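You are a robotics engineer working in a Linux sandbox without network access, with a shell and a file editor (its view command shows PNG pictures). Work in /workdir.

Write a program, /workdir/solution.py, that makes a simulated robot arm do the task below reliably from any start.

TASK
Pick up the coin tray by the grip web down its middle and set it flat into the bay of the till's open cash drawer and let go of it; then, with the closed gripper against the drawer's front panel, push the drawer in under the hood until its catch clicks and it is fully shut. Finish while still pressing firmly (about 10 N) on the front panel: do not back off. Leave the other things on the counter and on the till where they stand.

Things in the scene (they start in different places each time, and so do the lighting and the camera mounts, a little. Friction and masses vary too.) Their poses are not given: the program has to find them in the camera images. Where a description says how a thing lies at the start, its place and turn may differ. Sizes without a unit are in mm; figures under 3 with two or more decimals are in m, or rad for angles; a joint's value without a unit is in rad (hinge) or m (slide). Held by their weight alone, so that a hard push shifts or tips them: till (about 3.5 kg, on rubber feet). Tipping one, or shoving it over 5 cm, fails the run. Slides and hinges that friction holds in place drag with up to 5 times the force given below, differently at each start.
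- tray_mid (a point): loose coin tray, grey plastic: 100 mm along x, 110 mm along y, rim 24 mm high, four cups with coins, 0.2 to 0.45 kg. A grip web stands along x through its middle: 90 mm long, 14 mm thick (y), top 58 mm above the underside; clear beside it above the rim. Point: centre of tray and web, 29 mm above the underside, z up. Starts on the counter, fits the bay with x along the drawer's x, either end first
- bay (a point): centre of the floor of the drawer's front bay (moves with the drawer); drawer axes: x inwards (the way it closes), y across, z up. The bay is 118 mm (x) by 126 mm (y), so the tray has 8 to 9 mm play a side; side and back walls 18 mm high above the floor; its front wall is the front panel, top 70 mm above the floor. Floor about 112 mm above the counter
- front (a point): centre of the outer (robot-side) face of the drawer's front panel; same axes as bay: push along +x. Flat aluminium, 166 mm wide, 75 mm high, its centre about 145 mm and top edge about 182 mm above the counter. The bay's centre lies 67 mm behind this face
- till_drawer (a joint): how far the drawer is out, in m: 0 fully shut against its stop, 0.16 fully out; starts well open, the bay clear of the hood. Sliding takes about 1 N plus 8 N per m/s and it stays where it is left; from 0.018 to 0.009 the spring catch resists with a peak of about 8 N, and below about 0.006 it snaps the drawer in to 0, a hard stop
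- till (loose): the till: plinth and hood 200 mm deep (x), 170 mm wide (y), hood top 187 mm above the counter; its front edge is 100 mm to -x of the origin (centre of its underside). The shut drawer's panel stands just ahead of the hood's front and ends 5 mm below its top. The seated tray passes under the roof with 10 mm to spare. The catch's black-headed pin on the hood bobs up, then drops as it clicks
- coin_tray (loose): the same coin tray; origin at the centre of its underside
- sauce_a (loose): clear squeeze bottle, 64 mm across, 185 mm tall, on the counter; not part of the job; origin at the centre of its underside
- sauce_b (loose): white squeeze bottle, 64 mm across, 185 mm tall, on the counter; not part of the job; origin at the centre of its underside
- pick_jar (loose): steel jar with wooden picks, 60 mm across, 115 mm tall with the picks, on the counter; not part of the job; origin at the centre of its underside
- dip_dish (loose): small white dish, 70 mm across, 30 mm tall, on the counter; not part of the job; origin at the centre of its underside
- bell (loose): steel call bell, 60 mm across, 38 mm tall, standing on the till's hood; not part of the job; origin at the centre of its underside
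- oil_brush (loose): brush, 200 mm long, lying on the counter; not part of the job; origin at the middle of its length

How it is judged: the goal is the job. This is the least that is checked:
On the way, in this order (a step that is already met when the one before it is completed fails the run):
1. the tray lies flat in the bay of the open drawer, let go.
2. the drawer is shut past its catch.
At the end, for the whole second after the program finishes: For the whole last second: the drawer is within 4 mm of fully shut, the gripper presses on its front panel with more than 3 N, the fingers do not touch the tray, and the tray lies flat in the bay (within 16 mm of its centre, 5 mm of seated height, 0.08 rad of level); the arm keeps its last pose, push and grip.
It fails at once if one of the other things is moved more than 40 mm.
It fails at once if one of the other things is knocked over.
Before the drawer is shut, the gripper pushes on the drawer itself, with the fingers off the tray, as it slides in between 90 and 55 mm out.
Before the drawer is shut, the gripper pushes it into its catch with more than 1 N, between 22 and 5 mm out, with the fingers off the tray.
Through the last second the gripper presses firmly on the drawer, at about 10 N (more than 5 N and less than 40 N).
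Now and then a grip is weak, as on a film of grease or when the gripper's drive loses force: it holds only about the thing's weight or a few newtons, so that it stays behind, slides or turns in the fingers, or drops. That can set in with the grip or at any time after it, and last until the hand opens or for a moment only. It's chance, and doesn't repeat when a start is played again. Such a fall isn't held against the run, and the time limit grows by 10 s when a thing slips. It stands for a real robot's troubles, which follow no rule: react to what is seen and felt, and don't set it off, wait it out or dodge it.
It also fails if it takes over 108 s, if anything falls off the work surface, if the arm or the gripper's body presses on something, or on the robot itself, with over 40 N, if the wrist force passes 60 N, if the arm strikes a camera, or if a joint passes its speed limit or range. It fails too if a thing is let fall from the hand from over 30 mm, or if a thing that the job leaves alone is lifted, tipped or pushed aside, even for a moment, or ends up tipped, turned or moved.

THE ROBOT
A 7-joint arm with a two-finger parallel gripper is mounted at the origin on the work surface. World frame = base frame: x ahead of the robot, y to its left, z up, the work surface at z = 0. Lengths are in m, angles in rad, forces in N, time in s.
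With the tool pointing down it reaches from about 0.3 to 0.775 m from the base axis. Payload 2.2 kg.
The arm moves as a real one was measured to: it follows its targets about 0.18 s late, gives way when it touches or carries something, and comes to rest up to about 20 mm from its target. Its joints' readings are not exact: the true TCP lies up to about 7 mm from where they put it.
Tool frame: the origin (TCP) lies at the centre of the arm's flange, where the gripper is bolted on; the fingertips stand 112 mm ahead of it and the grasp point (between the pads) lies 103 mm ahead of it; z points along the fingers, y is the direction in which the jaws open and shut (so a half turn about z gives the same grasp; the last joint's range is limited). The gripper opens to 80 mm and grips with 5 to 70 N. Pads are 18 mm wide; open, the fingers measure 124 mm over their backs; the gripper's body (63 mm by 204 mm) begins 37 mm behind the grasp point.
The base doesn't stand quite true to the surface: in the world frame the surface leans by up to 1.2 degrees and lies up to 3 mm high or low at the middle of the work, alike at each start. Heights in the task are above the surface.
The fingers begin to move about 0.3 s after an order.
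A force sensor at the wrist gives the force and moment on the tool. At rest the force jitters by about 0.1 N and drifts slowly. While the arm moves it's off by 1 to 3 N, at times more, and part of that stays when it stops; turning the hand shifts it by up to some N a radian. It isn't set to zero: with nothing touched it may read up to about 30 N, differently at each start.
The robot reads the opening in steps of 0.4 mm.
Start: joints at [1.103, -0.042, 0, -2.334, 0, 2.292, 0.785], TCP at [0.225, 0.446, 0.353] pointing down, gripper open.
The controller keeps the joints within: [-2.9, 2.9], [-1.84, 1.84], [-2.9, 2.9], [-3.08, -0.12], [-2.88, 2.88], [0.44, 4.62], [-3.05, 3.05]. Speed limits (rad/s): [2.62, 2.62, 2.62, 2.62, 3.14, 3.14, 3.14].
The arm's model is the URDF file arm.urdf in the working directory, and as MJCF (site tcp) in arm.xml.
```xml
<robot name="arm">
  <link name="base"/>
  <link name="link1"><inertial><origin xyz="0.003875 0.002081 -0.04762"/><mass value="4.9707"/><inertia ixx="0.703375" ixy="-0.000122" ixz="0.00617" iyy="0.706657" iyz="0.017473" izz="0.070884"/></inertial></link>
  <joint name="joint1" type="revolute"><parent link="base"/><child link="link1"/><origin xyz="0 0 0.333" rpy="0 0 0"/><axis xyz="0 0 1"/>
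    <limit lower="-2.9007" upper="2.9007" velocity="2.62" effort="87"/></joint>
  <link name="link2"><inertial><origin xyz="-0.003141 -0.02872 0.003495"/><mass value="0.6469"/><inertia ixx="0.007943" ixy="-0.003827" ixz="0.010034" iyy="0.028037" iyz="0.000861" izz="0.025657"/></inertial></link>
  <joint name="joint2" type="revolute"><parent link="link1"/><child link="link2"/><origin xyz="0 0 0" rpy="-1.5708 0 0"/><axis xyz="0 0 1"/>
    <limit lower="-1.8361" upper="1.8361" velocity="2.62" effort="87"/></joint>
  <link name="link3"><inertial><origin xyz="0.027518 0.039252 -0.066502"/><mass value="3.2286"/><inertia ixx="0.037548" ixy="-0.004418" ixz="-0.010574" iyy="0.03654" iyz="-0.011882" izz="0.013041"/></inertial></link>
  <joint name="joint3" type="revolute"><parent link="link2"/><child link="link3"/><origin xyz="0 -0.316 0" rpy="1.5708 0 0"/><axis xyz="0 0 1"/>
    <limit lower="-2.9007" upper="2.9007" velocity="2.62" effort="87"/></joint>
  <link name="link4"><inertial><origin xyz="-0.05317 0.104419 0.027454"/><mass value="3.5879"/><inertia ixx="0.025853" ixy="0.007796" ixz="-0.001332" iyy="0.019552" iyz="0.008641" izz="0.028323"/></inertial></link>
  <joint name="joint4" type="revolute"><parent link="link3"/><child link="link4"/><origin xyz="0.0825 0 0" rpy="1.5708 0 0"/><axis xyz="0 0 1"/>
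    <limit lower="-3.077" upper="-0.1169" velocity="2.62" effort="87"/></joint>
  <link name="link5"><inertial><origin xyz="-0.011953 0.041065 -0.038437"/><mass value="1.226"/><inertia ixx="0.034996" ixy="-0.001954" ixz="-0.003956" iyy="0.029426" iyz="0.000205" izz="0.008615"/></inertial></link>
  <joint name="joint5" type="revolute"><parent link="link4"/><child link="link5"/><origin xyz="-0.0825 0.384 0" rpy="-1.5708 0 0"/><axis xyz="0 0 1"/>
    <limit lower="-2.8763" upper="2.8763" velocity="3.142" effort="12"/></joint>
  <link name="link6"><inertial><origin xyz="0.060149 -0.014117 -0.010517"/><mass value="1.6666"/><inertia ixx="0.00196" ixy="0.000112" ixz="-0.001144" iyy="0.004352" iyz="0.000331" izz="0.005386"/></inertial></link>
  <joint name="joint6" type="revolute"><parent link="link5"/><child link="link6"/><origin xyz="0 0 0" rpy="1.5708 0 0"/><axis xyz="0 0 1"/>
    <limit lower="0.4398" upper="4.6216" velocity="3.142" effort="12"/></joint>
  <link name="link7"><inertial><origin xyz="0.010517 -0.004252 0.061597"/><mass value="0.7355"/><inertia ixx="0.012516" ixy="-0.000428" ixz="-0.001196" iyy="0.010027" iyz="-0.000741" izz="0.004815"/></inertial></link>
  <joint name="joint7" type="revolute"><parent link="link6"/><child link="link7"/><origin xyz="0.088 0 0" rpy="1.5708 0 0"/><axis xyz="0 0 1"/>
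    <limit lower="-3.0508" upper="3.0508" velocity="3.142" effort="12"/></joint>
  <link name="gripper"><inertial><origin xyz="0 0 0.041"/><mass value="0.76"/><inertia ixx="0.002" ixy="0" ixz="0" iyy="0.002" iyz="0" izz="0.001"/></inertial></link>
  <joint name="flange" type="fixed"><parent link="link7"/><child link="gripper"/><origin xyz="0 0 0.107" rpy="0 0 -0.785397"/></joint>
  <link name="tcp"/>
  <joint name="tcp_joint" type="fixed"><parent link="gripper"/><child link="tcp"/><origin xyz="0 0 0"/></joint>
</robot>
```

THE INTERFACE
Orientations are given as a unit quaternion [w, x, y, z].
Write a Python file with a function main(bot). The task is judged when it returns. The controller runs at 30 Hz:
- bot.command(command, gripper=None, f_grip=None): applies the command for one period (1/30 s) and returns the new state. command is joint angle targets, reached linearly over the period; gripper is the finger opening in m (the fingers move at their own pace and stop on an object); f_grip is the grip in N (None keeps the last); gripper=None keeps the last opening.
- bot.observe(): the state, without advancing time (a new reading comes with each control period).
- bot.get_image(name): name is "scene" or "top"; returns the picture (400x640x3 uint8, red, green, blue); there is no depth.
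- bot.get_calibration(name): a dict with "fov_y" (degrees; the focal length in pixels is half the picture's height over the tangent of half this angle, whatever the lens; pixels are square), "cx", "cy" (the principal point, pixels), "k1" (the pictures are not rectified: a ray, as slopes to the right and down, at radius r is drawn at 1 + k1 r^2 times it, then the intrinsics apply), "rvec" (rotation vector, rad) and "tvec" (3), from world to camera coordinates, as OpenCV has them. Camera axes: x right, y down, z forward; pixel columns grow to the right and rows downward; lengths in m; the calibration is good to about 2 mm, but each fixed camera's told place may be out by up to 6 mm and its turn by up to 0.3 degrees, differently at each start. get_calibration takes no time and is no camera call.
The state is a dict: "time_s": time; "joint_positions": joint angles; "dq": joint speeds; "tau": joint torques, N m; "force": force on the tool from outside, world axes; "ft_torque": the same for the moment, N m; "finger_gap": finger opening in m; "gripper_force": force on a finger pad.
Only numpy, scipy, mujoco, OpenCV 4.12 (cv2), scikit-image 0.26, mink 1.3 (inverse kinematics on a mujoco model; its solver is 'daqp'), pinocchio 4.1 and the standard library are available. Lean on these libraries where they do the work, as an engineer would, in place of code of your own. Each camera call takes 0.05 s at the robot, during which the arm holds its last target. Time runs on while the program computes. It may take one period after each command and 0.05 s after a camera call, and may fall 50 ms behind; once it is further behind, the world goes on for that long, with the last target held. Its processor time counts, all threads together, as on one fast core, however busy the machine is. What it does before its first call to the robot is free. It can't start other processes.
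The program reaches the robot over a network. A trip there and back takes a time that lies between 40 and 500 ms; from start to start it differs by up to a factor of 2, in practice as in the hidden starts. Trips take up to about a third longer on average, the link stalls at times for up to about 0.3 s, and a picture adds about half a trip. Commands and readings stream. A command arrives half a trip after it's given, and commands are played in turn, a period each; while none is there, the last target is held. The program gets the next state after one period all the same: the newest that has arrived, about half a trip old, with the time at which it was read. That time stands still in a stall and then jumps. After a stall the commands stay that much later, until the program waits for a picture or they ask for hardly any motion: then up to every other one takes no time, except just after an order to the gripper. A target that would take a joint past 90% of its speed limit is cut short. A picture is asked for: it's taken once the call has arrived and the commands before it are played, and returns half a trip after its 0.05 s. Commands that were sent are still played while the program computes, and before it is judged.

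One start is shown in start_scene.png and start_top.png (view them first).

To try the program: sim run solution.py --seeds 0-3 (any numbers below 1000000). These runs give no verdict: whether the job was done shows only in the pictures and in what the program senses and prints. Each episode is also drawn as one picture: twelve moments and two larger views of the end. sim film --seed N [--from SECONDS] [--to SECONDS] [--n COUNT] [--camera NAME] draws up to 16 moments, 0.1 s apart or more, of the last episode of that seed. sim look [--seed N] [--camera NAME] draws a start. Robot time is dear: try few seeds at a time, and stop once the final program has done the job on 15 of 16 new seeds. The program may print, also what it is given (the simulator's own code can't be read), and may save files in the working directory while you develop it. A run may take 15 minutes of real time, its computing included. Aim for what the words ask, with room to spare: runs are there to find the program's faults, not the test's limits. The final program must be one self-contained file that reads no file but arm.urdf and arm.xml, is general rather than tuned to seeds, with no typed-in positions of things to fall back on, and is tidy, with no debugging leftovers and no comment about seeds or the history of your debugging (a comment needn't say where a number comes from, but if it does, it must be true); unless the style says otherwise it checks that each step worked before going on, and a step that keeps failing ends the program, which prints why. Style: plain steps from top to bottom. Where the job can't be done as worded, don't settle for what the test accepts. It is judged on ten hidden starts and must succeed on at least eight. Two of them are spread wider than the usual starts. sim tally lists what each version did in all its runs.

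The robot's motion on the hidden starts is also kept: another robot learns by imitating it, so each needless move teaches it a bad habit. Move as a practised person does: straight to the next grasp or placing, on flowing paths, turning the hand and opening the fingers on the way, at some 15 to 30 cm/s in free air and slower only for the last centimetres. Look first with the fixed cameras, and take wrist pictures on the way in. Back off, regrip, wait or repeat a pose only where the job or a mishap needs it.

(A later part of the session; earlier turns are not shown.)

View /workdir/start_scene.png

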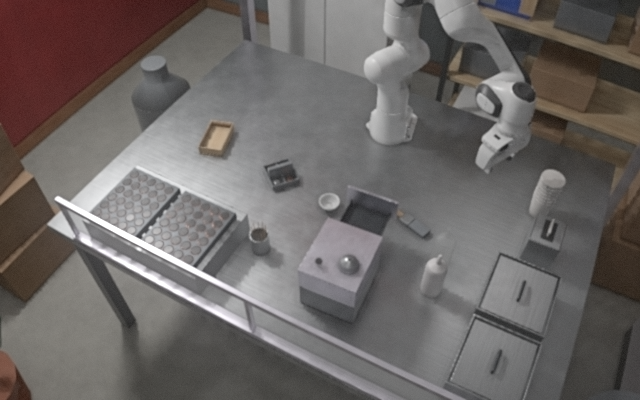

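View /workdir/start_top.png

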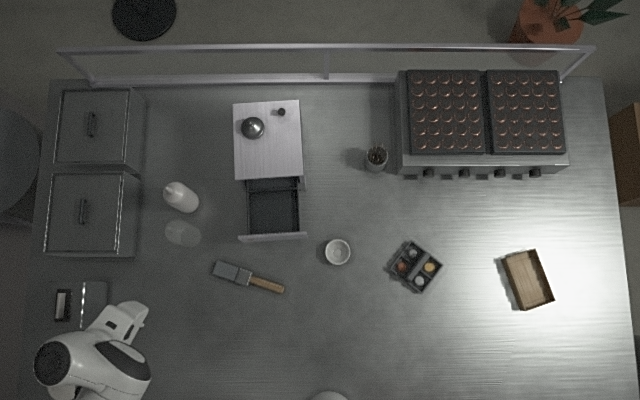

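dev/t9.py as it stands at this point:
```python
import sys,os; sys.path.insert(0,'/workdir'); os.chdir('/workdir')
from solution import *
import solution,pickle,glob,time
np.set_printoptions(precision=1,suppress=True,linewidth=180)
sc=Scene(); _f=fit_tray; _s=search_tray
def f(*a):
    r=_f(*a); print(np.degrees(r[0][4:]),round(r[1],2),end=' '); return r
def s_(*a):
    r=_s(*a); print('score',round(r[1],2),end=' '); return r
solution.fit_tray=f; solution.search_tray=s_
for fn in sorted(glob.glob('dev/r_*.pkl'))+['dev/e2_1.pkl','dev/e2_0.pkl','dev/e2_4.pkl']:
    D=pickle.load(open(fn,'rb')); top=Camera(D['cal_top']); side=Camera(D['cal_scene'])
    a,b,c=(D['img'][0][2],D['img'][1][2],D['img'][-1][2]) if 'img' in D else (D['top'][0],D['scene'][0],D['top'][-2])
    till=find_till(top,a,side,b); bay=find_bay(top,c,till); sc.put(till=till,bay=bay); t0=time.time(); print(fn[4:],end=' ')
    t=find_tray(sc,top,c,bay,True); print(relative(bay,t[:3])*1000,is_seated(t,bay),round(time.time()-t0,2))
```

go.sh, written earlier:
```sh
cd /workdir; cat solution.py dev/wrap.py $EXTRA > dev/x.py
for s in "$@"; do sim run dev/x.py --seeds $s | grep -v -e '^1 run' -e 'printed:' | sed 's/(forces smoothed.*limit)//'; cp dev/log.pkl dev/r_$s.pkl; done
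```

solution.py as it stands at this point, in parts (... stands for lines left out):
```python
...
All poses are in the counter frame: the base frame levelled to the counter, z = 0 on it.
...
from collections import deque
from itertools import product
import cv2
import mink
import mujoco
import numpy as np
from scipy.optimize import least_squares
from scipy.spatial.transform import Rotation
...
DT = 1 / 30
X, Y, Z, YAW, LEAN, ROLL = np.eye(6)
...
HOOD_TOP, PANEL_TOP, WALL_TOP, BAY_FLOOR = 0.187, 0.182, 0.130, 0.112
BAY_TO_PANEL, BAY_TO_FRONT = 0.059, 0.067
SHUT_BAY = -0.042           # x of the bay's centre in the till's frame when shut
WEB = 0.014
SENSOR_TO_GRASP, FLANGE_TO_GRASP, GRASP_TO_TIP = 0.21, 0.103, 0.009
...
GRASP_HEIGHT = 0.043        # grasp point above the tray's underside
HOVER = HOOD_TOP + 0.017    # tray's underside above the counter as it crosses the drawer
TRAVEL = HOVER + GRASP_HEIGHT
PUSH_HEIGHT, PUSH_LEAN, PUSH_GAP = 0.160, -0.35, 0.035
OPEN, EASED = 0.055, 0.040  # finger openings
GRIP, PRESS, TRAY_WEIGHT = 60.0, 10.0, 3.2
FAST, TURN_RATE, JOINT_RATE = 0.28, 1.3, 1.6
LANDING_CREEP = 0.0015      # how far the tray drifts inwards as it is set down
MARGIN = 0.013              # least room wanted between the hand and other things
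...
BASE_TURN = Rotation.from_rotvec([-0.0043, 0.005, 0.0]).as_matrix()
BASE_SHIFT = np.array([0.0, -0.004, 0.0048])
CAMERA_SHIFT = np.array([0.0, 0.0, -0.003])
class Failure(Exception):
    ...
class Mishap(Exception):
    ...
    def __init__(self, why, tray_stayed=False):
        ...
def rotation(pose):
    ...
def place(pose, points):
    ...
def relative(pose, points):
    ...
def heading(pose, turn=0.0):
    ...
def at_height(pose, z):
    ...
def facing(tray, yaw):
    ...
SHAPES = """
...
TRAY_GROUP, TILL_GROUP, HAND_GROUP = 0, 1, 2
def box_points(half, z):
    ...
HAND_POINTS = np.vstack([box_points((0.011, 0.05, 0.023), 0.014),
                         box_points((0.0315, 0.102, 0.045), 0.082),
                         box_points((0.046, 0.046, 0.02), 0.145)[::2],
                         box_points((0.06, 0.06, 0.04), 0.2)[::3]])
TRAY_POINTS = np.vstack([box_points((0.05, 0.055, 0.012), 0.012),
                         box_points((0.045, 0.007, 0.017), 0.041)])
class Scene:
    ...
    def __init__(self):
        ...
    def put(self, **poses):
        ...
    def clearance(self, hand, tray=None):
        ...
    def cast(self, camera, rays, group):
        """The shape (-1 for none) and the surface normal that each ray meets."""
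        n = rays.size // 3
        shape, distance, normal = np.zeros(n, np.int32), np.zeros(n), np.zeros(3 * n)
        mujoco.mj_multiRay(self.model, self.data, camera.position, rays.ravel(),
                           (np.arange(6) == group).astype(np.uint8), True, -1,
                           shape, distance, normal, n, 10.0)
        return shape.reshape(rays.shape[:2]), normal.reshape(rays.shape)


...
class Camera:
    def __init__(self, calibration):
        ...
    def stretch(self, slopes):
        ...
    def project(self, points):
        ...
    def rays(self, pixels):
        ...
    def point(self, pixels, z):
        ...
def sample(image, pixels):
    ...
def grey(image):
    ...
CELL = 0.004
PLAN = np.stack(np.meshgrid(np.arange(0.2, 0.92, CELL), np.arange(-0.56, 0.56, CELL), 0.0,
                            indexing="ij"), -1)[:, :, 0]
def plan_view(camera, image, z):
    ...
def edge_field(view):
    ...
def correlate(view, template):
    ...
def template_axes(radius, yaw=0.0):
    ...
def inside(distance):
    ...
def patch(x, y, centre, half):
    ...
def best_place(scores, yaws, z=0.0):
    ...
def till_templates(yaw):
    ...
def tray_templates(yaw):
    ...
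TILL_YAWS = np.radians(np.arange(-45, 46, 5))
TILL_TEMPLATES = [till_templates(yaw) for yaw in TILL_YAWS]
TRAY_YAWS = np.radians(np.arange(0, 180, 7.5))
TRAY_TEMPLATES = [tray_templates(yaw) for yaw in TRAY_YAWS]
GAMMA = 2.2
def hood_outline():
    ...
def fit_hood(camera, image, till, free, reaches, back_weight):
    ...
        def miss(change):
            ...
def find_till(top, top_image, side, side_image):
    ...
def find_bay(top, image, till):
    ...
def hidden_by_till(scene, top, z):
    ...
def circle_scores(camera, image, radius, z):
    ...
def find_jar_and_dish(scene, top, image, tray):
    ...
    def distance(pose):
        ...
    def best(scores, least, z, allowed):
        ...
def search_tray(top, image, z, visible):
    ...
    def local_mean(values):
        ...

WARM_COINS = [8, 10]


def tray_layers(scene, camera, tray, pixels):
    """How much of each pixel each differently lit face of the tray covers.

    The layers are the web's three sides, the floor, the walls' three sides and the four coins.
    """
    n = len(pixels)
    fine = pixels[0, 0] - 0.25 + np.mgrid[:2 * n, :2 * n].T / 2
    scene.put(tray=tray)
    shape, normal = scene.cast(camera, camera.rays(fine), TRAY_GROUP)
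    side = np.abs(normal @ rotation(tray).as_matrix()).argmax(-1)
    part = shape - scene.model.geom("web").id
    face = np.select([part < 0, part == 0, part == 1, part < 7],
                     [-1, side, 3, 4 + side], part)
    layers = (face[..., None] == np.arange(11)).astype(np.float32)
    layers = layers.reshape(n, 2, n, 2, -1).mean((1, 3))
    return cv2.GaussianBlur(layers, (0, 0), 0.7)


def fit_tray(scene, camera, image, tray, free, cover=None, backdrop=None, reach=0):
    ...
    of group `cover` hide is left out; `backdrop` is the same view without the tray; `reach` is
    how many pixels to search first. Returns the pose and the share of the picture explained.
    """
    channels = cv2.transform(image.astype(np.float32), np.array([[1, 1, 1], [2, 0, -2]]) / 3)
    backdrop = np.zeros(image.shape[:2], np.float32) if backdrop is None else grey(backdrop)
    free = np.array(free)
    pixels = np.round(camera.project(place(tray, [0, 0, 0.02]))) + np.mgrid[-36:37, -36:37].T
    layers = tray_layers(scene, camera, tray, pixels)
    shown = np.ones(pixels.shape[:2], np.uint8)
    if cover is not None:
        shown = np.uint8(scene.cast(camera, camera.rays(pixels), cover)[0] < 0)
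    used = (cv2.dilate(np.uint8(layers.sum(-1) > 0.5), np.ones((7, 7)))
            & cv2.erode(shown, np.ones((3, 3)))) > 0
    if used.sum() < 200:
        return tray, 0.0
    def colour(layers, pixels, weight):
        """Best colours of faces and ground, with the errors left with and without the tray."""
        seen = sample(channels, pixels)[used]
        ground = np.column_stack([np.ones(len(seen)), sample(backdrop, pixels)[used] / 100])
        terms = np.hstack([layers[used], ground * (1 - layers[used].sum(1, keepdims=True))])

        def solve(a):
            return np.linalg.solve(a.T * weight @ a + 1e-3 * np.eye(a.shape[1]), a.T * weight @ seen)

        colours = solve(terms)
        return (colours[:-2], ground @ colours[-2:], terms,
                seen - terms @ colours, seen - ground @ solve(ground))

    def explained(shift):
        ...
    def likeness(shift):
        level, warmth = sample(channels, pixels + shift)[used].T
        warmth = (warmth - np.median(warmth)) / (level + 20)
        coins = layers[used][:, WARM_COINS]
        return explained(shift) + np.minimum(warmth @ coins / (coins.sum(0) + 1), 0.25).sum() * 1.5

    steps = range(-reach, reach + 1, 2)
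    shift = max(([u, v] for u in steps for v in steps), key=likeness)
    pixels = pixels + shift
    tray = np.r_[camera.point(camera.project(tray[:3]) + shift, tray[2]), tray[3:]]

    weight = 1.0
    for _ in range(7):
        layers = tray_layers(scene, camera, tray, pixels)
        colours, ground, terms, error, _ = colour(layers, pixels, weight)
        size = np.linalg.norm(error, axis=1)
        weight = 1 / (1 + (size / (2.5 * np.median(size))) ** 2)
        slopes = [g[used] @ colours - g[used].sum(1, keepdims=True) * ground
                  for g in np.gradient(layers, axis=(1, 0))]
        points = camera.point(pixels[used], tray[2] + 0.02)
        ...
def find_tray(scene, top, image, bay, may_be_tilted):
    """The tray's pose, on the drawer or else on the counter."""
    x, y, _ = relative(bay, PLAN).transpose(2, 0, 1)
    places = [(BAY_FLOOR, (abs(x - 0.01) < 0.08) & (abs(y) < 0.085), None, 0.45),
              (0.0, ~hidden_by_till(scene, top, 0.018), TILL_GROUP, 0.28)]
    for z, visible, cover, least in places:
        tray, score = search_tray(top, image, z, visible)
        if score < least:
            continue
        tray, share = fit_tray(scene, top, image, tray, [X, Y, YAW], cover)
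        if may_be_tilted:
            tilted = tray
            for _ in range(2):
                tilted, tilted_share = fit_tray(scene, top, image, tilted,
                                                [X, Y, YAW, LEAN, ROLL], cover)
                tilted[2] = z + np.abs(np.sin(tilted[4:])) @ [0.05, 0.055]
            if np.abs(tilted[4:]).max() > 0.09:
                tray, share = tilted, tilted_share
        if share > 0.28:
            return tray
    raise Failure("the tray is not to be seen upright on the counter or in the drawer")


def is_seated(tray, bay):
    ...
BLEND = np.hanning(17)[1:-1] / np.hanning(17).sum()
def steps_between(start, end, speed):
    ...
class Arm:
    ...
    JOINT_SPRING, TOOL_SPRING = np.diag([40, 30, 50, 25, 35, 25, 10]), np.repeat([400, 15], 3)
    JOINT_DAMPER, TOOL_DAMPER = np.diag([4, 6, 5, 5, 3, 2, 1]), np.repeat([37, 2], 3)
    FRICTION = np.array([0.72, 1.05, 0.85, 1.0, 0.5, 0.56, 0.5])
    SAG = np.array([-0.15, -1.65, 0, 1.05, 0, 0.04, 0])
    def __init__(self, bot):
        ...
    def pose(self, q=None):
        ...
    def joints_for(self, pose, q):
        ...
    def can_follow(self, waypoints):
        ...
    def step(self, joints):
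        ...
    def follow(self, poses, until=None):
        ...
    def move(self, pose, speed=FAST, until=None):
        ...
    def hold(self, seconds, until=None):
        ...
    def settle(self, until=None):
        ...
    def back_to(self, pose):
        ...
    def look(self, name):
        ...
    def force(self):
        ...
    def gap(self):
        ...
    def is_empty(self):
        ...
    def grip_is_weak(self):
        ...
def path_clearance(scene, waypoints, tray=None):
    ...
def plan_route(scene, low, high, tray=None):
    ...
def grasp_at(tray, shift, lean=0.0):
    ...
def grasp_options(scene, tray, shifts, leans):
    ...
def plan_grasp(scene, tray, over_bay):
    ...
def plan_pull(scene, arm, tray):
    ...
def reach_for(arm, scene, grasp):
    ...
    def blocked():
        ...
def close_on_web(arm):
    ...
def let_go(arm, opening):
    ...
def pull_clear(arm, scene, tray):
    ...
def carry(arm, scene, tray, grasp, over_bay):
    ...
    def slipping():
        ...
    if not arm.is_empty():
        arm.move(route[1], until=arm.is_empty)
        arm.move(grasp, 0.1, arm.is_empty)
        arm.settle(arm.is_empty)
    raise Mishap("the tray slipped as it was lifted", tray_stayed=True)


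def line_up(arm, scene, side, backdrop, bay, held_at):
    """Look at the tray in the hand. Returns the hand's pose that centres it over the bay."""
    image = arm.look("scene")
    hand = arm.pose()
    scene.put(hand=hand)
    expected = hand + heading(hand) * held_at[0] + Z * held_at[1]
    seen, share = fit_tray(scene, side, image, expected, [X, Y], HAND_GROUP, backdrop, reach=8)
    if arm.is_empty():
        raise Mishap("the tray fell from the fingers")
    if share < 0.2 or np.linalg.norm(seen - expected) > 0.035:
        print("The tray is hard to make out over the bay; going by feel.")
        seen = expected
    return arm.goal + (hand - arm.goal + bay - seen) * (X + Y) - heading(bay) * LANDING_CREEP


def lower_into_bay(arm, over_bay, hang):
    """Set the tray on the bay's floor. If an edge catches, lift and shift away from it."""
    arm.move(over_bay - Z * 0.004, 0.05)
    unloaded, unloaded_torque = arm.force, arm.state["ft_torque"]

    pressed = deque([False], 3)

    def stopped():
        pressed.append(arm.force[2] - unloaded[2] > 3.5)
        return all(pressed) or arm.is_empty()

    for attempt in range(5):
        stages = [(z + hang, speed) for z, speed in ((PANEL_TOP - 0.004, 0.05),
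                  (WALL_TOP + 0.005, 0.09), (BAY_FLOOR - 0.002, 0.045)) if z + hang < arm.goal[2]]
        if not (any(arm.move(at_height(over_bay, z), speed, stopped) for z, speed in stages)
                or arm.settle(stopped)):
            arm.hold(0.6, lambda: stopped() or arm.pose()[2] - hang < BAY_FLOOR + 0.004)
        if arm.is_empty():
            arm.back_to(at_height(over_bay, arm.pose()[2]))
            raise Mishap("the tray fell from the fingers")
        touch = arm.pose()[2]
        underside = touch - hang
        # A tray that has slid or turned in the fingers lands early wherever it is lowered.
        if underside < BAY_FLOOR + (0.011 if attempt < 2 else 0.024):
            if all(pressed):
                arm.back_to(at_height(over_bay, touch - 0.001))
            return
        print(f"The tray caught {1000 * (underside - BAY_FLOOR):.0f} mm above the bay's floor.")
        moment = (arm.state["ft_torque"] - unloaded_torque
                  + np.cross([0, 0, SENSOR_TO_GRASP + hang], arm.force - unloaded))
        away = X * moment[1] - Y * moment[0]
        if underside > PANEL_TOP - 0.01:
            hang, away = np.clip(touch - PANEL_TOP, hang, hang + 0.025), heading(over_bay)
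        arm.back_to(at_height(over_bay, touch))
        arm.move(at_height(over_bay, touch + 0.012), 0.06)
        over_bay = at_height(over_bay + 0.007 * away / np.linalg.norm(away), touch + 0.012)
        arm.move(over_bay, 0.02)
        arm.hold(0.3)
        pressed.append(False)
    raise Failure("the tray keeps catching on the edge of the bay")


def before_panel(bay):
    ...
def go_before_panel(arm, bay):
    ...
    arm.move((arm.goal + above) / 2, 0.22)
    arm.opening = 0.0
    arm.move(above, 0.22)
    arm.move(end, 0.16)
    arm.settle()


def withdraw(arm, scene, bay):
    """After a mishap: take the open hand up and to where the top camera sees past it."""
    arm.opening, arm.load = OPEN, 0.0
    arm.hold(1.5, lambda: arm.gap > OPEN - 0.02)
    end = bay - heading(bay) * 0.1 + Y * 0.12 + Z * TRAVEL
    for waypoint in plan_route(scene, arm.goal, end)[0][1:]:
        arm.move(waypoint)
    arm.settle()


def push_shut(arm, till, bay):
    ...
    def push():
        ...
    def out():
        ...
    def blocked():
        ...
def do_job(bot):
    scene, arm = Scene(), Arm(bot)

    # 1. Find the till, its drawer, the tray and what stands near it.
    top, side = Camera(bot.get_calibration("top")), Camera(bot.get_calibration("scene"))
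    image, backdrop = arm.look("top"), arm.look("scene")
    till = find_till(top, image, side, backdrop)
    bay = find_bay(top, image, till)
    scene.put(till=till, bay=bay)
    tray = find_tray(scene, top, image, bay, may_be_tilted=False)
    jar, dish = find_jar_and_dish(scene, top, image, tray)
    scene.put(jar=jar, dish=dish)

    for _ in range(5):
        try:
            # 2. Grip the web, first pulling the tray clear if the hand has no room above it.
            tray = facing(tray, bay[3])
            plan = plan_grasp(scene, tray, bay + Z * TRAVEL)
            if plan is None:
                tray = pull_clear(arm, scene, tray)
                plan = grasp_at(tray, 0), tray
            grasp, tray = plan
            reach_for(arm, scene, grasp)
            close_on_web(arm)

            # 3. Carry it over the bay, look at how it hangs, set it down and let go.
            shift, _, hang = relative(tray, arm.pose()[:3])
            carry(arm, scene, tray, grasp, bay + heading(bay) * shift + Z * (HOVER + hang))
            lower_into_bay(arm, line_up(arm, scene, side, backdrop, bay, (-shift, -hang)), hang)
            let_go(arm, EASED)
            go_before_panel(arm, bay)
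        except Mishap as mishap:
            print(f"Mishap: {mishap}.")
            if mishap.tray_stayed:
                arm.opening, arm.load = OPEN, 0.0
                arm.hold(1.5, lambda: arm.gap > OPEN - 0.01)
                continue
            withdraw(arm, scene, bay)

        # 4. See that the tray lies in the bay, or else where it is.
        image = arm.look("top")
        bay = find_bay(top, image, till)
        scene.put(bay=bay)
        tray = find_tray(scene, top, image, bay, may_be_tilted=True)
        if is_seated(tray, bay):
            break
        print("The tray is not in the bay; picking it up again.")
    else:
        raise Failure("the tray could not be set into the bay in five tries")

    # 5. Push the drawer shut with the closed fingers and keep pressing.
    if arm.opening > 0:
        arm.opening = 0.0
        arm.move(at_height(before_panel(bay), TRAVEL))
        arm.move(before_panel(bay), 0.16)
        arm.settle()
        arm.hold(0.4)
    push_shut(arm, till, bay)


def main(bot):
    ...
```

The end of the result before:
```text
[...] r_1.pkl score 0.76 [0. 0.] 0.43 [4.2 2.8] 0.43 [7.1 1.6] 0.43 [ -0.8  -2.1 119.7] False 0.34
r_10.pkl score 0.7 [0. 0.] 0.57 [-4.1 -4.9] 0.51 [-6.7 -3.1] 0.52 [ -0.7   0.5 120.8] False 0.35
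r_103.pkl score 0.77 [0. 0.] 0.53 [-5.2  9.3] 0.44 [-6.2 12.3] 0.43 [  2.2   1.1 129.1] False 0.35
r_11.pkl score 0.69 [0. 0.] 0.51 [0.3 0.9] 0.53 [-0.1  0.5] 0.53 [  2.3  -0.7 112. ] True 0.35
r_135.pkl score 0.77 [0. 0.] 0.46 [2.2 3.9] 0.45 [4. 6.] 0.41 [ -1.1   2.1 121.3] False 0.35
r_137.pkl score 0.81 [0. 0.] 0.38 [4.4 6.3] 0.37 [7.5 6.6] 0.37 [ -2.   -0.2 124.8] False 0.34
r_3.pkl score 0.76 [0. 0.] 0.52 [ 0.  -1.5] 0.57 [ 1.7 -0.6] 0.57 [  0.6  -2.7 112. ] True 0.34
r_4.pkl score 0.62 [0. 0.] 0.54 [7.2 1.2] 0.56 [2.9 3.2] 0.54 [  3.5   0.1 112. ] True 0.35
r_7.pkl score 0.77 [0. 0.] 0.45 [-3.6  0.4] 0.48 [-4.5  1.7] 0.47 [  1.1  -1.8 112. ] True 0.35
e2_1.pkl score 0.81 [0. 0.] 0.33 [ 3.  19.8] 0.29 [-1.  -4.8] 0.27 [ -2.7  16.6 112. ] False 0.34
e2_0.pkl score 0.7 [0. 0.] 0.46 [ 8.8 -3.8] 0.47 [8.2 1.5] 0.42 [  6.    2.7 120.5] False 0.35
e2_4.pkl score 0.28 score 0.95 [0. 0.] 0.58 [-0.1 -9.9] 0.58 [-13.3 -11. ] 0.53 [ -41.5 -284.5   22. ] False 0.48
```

```bash
cd /workdir; python - <<'E'
s=open('solution.py').read()
def rep(a,b):
    global s
    assert s.count(a)==1,(a,s.count(a)); s=s.replace(a,b)
rep('"""The shape (-1 for none) and the surface normal that each ray meets."""','"""For each ray: the shape it meets (-1 for none), the normal there, and the height."""')
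rep("        return shape.reshape(rays.shape[:2]), normal.reshape(rays.shape)","""        height = camera.position[2] + rays[..., 2] * distance.reshape(rays.shape[:2])
        return shape.reshape(rays.shape[:2]), normal.reshape(rays.shape), height""")
rep("shape, normal = scene.cast(","shape, normal, height = scene.cast(")
rep("    return cv2.GaussianBlur(layers, (0, 0), 0.7)","""    height = cv2.dilate(np.where(part < 0, tray[2], height), np.ones((7, 7)))[::2, ::2]
    return cv2.GaussianBlur(layers, (0, 0), 0.7), height""")
rep("    The layers are the web's three sides, the floor, the walls' three sides and the four coins.\n","    The layers are the web's three sides, the floor, the walls' three sides and the four coins.\n    Also returns the height of the highest part of the tray near each pixel.\n")
rep("    layers = tray_layers(scene, camera, tray, pixels)\n    shown","    layers = tray_layers(scene, camera, tray, pixels)[0]\n    shown")
rep("        layers = tray_layers(scene, camera, tray, pixels)\n","        layers, height = tray_layers(scene, camera, tray, pixels)\n")
rep("camera.point(pixels[used], tray[2] + 0.02)","camera.point(pixels[used], height[used][:, None])")
rep("colours, ground, terms, error, _ =","colours, ground, error, _ =")
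rep("return (colours[:-2], ground @ colours[-2:], terms,","return (colours[:-2], ground @ colours[-2:],")
rep("1.0)[3:]","1.0)[2:]")
rep('''If an edge catches, lift and shift away from it."""''','''If an edge catches, lift and shift away from it.

    Returns whether the tray came to rest at the height of the floor.
    """''')
rep("touch - 0.001))\n            return\n","touch - 0.001))\n            return underside < BAY_FLOOR + 0.005\n")
rep("            lower_into_bay(arm, line_up(arm, scene, side, backdrop, bay, (-shift, -hang)), hang)\n","""            over_bay = line_up(arm, scene, side, backdrop, bay, shift, hang)
            felt_floor = lower_into_bay(arm, over_bay, hang)
""")
rep("bay, held_at):","bay, shift, hang):"); rep("hand + heading(hand) * held_at[0] + Z * held_at[1]","hand - heading(hand) * shift - Z * hang")
rep("            withdraw(arm, scene, bay)\n","            withdraw(arm, scene, bay)\n            felt_floor = False\n")
rep("may_be_tilted=True)","may_be_tilted=not felt_floor)")
open('solution.py','w').write(s)
E
OMP_NUM_THREADS=1 python dev/t9.py
```

```text
r_0.pkl score 0.68 [0. 0.] 0.53 [1.  0.1] 0.56 [0.9 0.1] 0.56 [  3.1   3.2 112. ] True 0.35
r_1.pkl score 0.76 [0. 0.] 0.43 [0.5 0.3] 0.45 [0.5 0.3] 0.45 [  1.6  -2.4 112. ] True 0.36
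r_10.pkl score 0.7 [0. 0.] 0.56 [ 0.2 -0.5] 0.55 [ 0.2 -0.5] 0.55 [  1.5  -0.1 112. ] True 0.35
r_103.pkl score 0.77 [0. 0.] 0.53 [0.4 0.2] 0.54 [0.4 0.2] 0.54 [  1.9  -1.5 112. ] True 0.36
r_11.pkl score 0.69 [0. 0.] 0.51 [-0.  -0.3] 0.53 [-0.1 -0.3] 0.53 [  2.3  -0.7 112. ] True 0.35
r_135.pkl score 0.77 [0. 0.] 0.46 [ 0.4 -0.8] 0.49 [ 0.5 -0.9] 0.49 [  1.1  -0.4 112. ] True 0.34
r_137.pkl score 0.81 [0. 0.] 0.38 [ 0.3 -0. ] 0.4 [ 0.3 -0. ] 0.4 [  0.7  -1.5 112. ] True 0.35
r_3.pkl score 0.76 [0. 0.] 0.52 [ 0.4 -0.9] 0.57 [ 0.7 -0.8] 0.57 [  0.6  -2.7 112. ] True 0.37
r_4.pkl score 0.62 [0. 0.] 0.54 [-0.   0.1] 0.59 [0.  0.2] 0.59 [  3.5   0.1 112. ] True 0.36
r_7.pkl score 0.77 [0. 0.] 0.45 [-0.8  0.5] 0.49 [-0.8  0.5] 0.49 [  1.1  -1.8 112. ] True 0.36
e2_1.pkl score 0.81 [0. 0.] 0.33 [0.2 9.9] 0.39 [3.8 8.6] 0.39 [ -5.5  18.  123.5] False 0.39
e2_0.pkl score 0.7 [0. 0.] 0.46 [ 1.3 -0.1] 0.53 [ 1.3 -0.1] 0.52 [  4.8   5.4 112. ] True 0.4
e2_4.pkl score 0.28 score 0.95 [0. 0.] 0.58 [-0.7 -1. ] 0.58 [-0.8 -1. ] 0.58 [ -42.  -289.2    0. ] False 0.55
```

```bash
cd /workdir; sed -i 's/max() > 0.09:/max() > 0.08:/' solution.py
mk(){ cat > dev/inj.py <<E

_S=dict(n=0,done=False)
_init=Arm.__init__
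def init(self,bot):
    _init(self,bot); arm=self
    class B:
        observe=staticmethod(bot.observe); get_image=staticmethod(bot.get_image)
        def command(_,q,o,g):
            if not _S['done'] and arm.load>0 and ($1): _S.update(n=6,done=True); print('INJECT loosen at',arm.goal[:3].round(3))
            if _S['n']>0: _S['n']-=1; o=0.02
            return bot.command(q,o,g)
    self.bot=B()
Arm.__init__=init
_lu=line_up
def line_up(*a):
    r=_lu(*a)
    if 'lu' not in _S: _S['lu']=1; r=r+$2
    return r
E
EXTRA=dev/inj.py bash dev/go.sh $3; }
mk "True" "0" 2
mk "arm.goal[2]>0.11" "0" 5
mk "'lu' in _S and arm.goal[2]<0.225" "0.014*Y" 8
mk "False" "0.014*Y" 9
mk "False" "-0.015*X" 6
```

```text
seed 2: ran (24.26 s, 0.88 s of it while the program computed)
  peaks : {'wrist_N': 14.01, 'joint_speed': 0.48}
    cams differ [-9.1  4.1] 1.0
    tray [30.8, -262.1, 0.0, 54.8, 0.0, 0.0] 0.52
    INJECT loosen at [ 0.481 -0.15   0.052]
    Mishap: the tray slipped as it was lifted.
    hover: expected [-0.3, 1.9, 203.3, 0.0, 0.0, 0.1] seen [-1.3, 2.1, 203.3, 0.0, 0.0, 0.1] 0.54
    drawer moved 0.0
    tray [-1.3, 1.0, 112.0, -1.6, -0.0, -0.0] 0.41
    The drawer is shut; pressing on it with 9.6 N.
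    end out -2.2
seed 2 drawn, picture: /workdir/pics/film_33_2.png
seed 5: ran (30.27 s, 1.38 s of it while the program computed)
  peaks : {'wrist_N': 11.1, 'joint_speed': 0.36}
    cams differ [-1.3 -3.2] 1.0
    tray [56.7, -542.9, 0.0, -77.8, -0.0, -0.0] 0.5
    INJECT loosen at [ 0.465 -0.277  0.114]
    Mishap: the tray fell from the fingers.
    drawer moved -0.5
    tray [56.1, -549.5, 4.3, -80.8, 4.7, -0.2] 0.47
    The tray is not in the bay; picking it up again.
    hover: expected [-0.3, 2.4, 205.0, 0.1, 0.1, 0.3] seen [-6.1, -4.1, 205.0, 0.1, 0.1, 0.3] 0.42
    drawer moved 1.0
    tray [-2.5, 2.4, 112.0, -1.2, -0.0, -0.0] 0.48
    The drawer is shut; pressing on it with 9.3 N.
    end out -2.6
seed 5 drawn, picture: /workdir/pics/film_34_5.png
seed 8: ran (19.98 s, 1.02 s of it while the program computed)
  peaks : {'wrist_N': 13.45, 'joint_speed': 0.35}
    cams differ [ 8.9 -0.5] 0.97
    tray [-79.3, -331.6, 0.0, -87.2, -0.0, -0.0] 0.63
    hover: expected [1.1, 1.6, 205.6, 0.1, -0.2, 0.2] seen [-6.2, -1.4, 205.6, 0.1, -0.2, 0.2] 0.61
    INJECT loosen at [0.526 0.117 0.224]
    Mishap: the tray fell from the fingers.
    drawer moved -1.5
    tray [1.6, 1.1, 112.0, -4.2, 0.0, 0.0] 0.35
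    The drawer is shut; pressing on it with 8.8 N.
    end out -1.4
seed 8 drawn, picture: /workdir/pics/film_35_8.png
seed 9: ran (22.94 s, 0.86 s of it while the program computed)
  peaks : {'wrist_N': 13.91, 'joint_speed': 0.45}
    cams differ [-7.6  1.6] 0.84
    tray [-63.5, -380.8, 0.0, 67.9, 0.0, 0.0] 0.51
    hover: expected [0.6, 1.7, 205.4, 0.0, -0.2, 0.1] seen [-1.9, 4.1, 205.4, 0.0, -0.2, 0.1] 0.43
    The tray caught 18 mm above the bay's floor.
    The tray caught 18 mm above the bay's floor.
    drawer moved 5.0
    tray [-9.4, 2.9, 112.0, -1.1, 0.0, 0.0] 0.41
    The drawer is shut; pressing on it with 10.8 N.
    end out -1.0
seed 9 drawn, picture: /workdir/pics/film_36_9.png
seed 6: ran (24.51 s, 0.93 s of it while the program computed)
  peaks : {'wrist_N': 13.4, 'joint_speed': 0.39}
    cams differ [ 3.7 -2.9] 1.0
    tray [-116.7, -210.2, 0.0, 3.8, 0.0, 0.0] 0.6
    hover: expected [0.8, 2.1, 204.2, 0.1, -0.1, 0.3] seen [-1.2, -0.7, 204.2, 0.1, -0.1, 0.3] 0.36
    The tray caught 69 mm above the bay's floor.
    The tray caught 69 mm above the bay's floor.
    The tray caught 66 mm above the bay's floor.
    drawer moved 8.5
    tray [-5.3, -0.2, 112.0, -1.3, -0.0, -0.0] 0.34
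    The drawer is shut; pressing on it with 9.8 N.
    end out -2.8
seed 6 drawn, picture: /workdir/pics/film_37_6.png
```

```bash
cd /workdir; cat > dev/t10.py <<'E'
import pickle,numpy as np
np.set_printoptions(precision=1,suppress=True,linewidth=180)
for s in (9,6):
    D=pickle.load(open(f'dev/r_{s}.pkl','rb')); L=D['log']; i=D['img'][2][1]; f0=L[i+1]['force']; m0=L[i+1]['ft_torque']; p0=L[i]['pose']
    for k in range(i,len(L)):
        F=L[k]['force']-f0
        if L[k]['finger_gap']>.016: break
        if F[2]>2.5 and k%2==0:
            M=L[k]['ft_torque']-m0+np.cross([0,0,.253],F); print(s,k,F,'contact',np.array([-M[1],M[0]])/F[2]*1000,'pose',(L[k]['pose']-p0)[:3]*1000,'ref',(L[k]['ref']-p0)[:3]*1000)
E
python dev/t10.py
```

```text
9 270 [-2.  -1.   7.5] contact [43.  72.5] pose [  2.3  10.8 -75.3] ref [  0.9  10.  -90.6]
9 272 [ 0.1 -0.3  3.1] contact [-3.8 73.8] pose [  3.8  11.2 -75. ] ref [  0.9  10.  -92.8]
9 274 [-0.9 -0.9  4.9] contact [32.8 76.2] pose [  4.   11.3 -75.3] ref [  0.9  10.  -94.3]
9 276 [-1.  -1.1  7.6] contact [27.6 66.7] pose [  4.6  11.4 -75.8] ref [  0.9  10.  -95.1]
9 278 [-0.7 -1.1  8.8] contact [11.8 58.9] pose [  5.5  11.5 -76. ] ref [  0.9  10.  -94.6]
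9 280 [-0.4 -1.2  9.4] contact [-2.8 65.9] pose [  6.2  11.5 -76.1] ref [  0.9  10.1 -92.5]
9 282 [-0.5 -0.9  9.6] contact [-5.2 53. ] pose [  6.5  11.5 -76.2] ref [  1.   10.1 -88.2]
9 284 [-0.7 -0.9  9.6] contact [-7.5 54.8] pose [  6.8  11.5 -76.2] ref [  1.   10.1 -82.2]
9 286 [-0.7 -0.9  9.8] contact [-5.8 50.2] pose [  6.8  11.5 -76.2] ref [  1.   10.1 -75.7]
9 288 [-0.3 -0.4  8.2] contact [-12.6  56.6] pose [  6.8  11.6 -76.1] ref [  0.9   9.9 -70.3]
9 290 [1.3 0.  3. ] contact [-51.9  70.6] pose [  6.7  11.7 -75.7] ref [  0.7   9.6 -66.8]
9 330 [-0.  -0.4  3.7] contact [-1.8 71. ] pose [ -0.5   5.1 -75. ] ref [ -2.7   4.1 -92.8]
9 332 [-0.1 -0.3  3.4] contact [-0.7 63.9] pose [ -0.    5.2 -75. ] ref [ -2.7   4.1 -94.3]
9 334 [-0.6 -0.6  4.7] contact [13.4 67.7] pose [  0.1   5.3 -75.3] ref [ -2.8   4.1 -95.1]
9 336 [-0.8 -1.2  7. ] contact [14.8 77. ] pose [  1.    5.4 -75.9] ref [ -2.8   4.1 -95.3]
9 338 [-0.9 -1.2  8.5] contact [15.3 72.4] pose [  1.9   5.5 -76.2] ref [ -2.7   4.1 -94.9]
9 340 [-0.7 -1.3  9.5] contact [ 0.1 70.1] pose [  2.6   5.5 -76.3] ref [ -2.7   4.1 -92.8]
9 342 [-0.7 -1.2  9.8] contact [-2.2 64.5] pose [  3.    5.5 -76.3] ref [ -2.6   4.1 -88.4]
9 344 [-0.8 -1.3  9.8] contact [-6.1 64.2] pose [  3.1   5.5 -76.4] ref [ -2.6   4.1 -82.4]
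9 346 [-0.7 -1.3 10.1] contact [-8.2 65.3] pose [  3.1   5.5 -76.4] ref [ -2.6   4.1 -75.9]
9 348 [-0.7 -1.4 10. ] contact [-10.8  67.2] pose [  3.1   5.5 -76.4] ref [ -2.7   4.  -70.4]
9 350 [-0.6 -1.   8.9] contact [-10.6  74.8] pose [  3.1   5.5 -76.3] ref [ -2.9   3.6 -66.9]
9 406 [-0.4  0.   3.1] contact [ 30.4 -46.2] pose [ -1.8  -1.4 -91.8] ref [ -5.1  -2.5 -95.4]
9 408 [-0.1 -0.2  3. ] contact [  7.5 -32.9] pose [ -1.8  -1.4 -91.8] ref [ -5.1  -2.5 -95.4]
9 410 [-0.3 -0.2  3. ] contact [ 25.4 -28.9] pose [ -1.8  -1.4 -91.8] ref [ -5.1  -2.5 -95.4]
9 412 [0.4 0.2 3.8] contact [ 30.4 -27.7] pose [ -2.   -1.5 -92. ] ref [ -5.1  -2.5 -95.4]
9 414 [-0.3  0.7  4.9] contact [ 34.7 -33.3] pose [ -2.   -1.5 -92.1] ref [ -5.1  -2.5 -95.4]
9 416 [-0.3  0.6  5.2] contact [ 31.  -30.8] pose [ -2.   -1.5 -92.1] ref [ -5.1  -2.5 -95.4]
9 418 [-0.4  0.7  5. ] contact [ 33.7 -36.2] pose [ -2.   -1.5 -92.1] ref [ -5.1  -2.5 -95.4]
6 240 [-2.2 -0.3 12.4] contact [-54.8 -34.7] pose [-14.4   1.3 -23.6] ref [-15.2   0.7 -52. ]
6 242 [-1.9  0.4 12.1] contact [-53.7 -37.9] pose [-14.    1.1 -23.4] ref [-15.2   0.7 -54.8]
6 244 [-1.8  0.5 13.6] contact [-56.2 -33.2] pose [-13.7   1.  -23.5] ref [-15.1   0.7 -53.5]
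6 246 [-2.   0.4 14.9] contact [-55.2 -32.8] pose [-13.4   1.  -24.1] ref [-15.    0.7 -49.5]
6 248 [-2.3  0.3 15.9] contact [-50.3 -27. ] pose [-13.2   1.  -25.6] ref [-14.9   0.7 -42.3]
6 250 [-2.1  0.3 15.7] contact [-54.6 -26.7] pose [-13.1   1.  -27.5] ref [-14.9   0.7 -33.3]
6 252 [-0.2  0.7 10.1] contact [-59.5 -47.7] pose [-13.8   0.9 -29.1] ref [-15.    0.7 -24.6]
6 254 [0.1 0.1 8.6] contact [-56.1 -51.7] pose [-13.4   1.  -28.4] ref [-15.    0.7 -18.1]
6 256 [1.8 0.1 6.6] contact [-75.9 -51. ] pose [-12.2   1.  -25.6] ref [-14.7   0.7 -14.5]
6 294 [0.5 0.4 3.2] contact [-55.8 -29.3] pose [ -7.5   0.8 -22.1] ref [ -8.2   0.4 -49.2]
6 296 [-1.8  0.4 11.8] contact [-62.6 -42.7] pose [ -6.9   1.  -23.6] ref [ -8.2   0.4 -54.8]
6 298 [-1.8  0.6 11.9] contact [-52.9 -38.8] pose [ -6.7   1.  -23.4] ref [ -8.2   0.4 -57.5]
6 300 [-2.   0.7 15.3] contact [-54.7 -30.3] pose [ -6.2   0.8 -23.7] ref [ -8.1   0.4 -56.2]
6 302 [-2.   0.6 16. ] contact [-53.4 -29.4] pose [ -6.    0.9 -24.2] ref [ -8.    0.4 -51.8]
6 304 [-1.1 -0.7 15.2] contact [-54.1 -25.4] pose [ -5.8   0.9 -25.9] ref [ -7.8   0.3 -44.1]
6 306 [-0.3  0.4 12.9] contact [-70.9 -29.6] pose [ -5.5   0.8 -29. ] ref [ -7.8   0.3 -34.4]
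6 308 [-1.1  0.5 12.6] contact [-56.7 -32.7] pose [ -6.1   0.8 -30.7] ref [ -7.9   0.4 -25.2]
6 310 [-0.3  0.  10.8] contact [-68.5 -31.4] pose [ -5.9   0.8 -30.3] ref [ -8.    0.4 -18.4]
6 312 [ 1.5 -0.2  6.5] contact [-49.4 -36.9] pose [ -5.2   0.8 -27.7] ref [ -7.8   0.3 -14.6]
6 352 [0.3 1.3 8.5] contact [-80.6 -49. ] pose [ -0.3   0.6 -25.9] ref [ -1.2   0.  -54.8]
6 354 [-1.4 -0.1 12.2] contact [-57.1 -24.9] pose [  0.4   0.7 -26.4] ref [ -1.2   0.  -57.6]
6 356 [-1.5  0.5 11.6] contact [-58.5 -28.5] pose [  0.8   0.6 -26.4] ref [ -1.1   0.  -56.3]
6 358 [-1.8  1.1 14.2] contact [-57.1 -33.3] pose [  0.9   0.6 -27. ] ref [ -1.    0.  -52.3]
6 360 [-0.4  1.  13.4] contact [-52.1 -35.1] pose [  1.7   0.7 -28.5] ref [ -0.9   0.  -45.2]
6 362 [ 0.3  0.6 13.2] contact [-55.9 -29. ] pose [  2.8   0.7 -31.1] ref [ -0.9   0.  -36.3]
6 364 [-0.4  0.5 12.3] contact [-61.2 -33.1] pose [  2.7   0.7 -32.6] ref [ -1.    0.  -27.7]
6 366 [-0.5  0.3 10.9] contact [-64.4 -33.6] pose [  2.7   0.7 -32.4] ref [ -1.    0.  -21.3]
6 368 [ 2.3 -0.   6.7] contact [-72.9 -44.7] pose [  3.1   0.7 -30.2] ref [ -0.8   0.  -17.6]
6 438 [-1.9  0.6  7.9] contact [ 41.3 -48.1] pose [  7.1   0.3 -86.1] ref [  5.7  -0.3 -94.2]
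6 440 [-0.7  0.3  3.5] contact [ 41.6 -42.8] pose [  8.2   0.1 -85.8] ref [  5.7  -0.3 -94.2]
6 442 [-0.9  0.3  4.4] contact [ 35.1 -44.3] pose [  8.3   0.1 -86. ] ref [  5.7  -0.3 -93.7]
6 444 [-0.9  0.2  4.2] contact [ 35.8 -43.7] pose [  8.4   0.1 -86. ] ref [  5.8  -0.3 -92.6]
6 446 [-0.9  0.4  4.4] contact [ 36.7 -50.1] pose [  8.4   0.1 -86.1] ref [  5.8  -0.3 -91. ]
6 448 [-0.8  0.4  4.5] contact [ 29.1 -50.1] pose [  8.5   0.1 -86.1] ref [  5.8  -0.3 -89.1]
6 450 [-1.   0.4  4.8] contact [ 35.9 -47.2] pose [  8.5   0.1 -86.1] ref [  5.7  -0.3 -87.7]
6 452 [-0.8  0.3  4.9] contact [ 27.7 -44.2] pose [  8.5   0.1 -86.1] ref [  5.7  -0.3 -86.9]
6 454 [0.3 0.2 5.5] contact [ 31.4 -39.1] pose [  8.2   0.1 -86.3] ref [  5.7  -0.3 -86.8]
6 456 [0.7 0.  4.9] contact [ 28.5 -43. ] pose [  8.3   0.1 -86.3] ref [  5.7  -0.3 -86.8]
6 458 [ 0.9 -0.1  3.6] contact [ 25.7 -38.7] pose [  8.3   0.1 -86.2] ref [  5.7  -0.3 -86.8]
```

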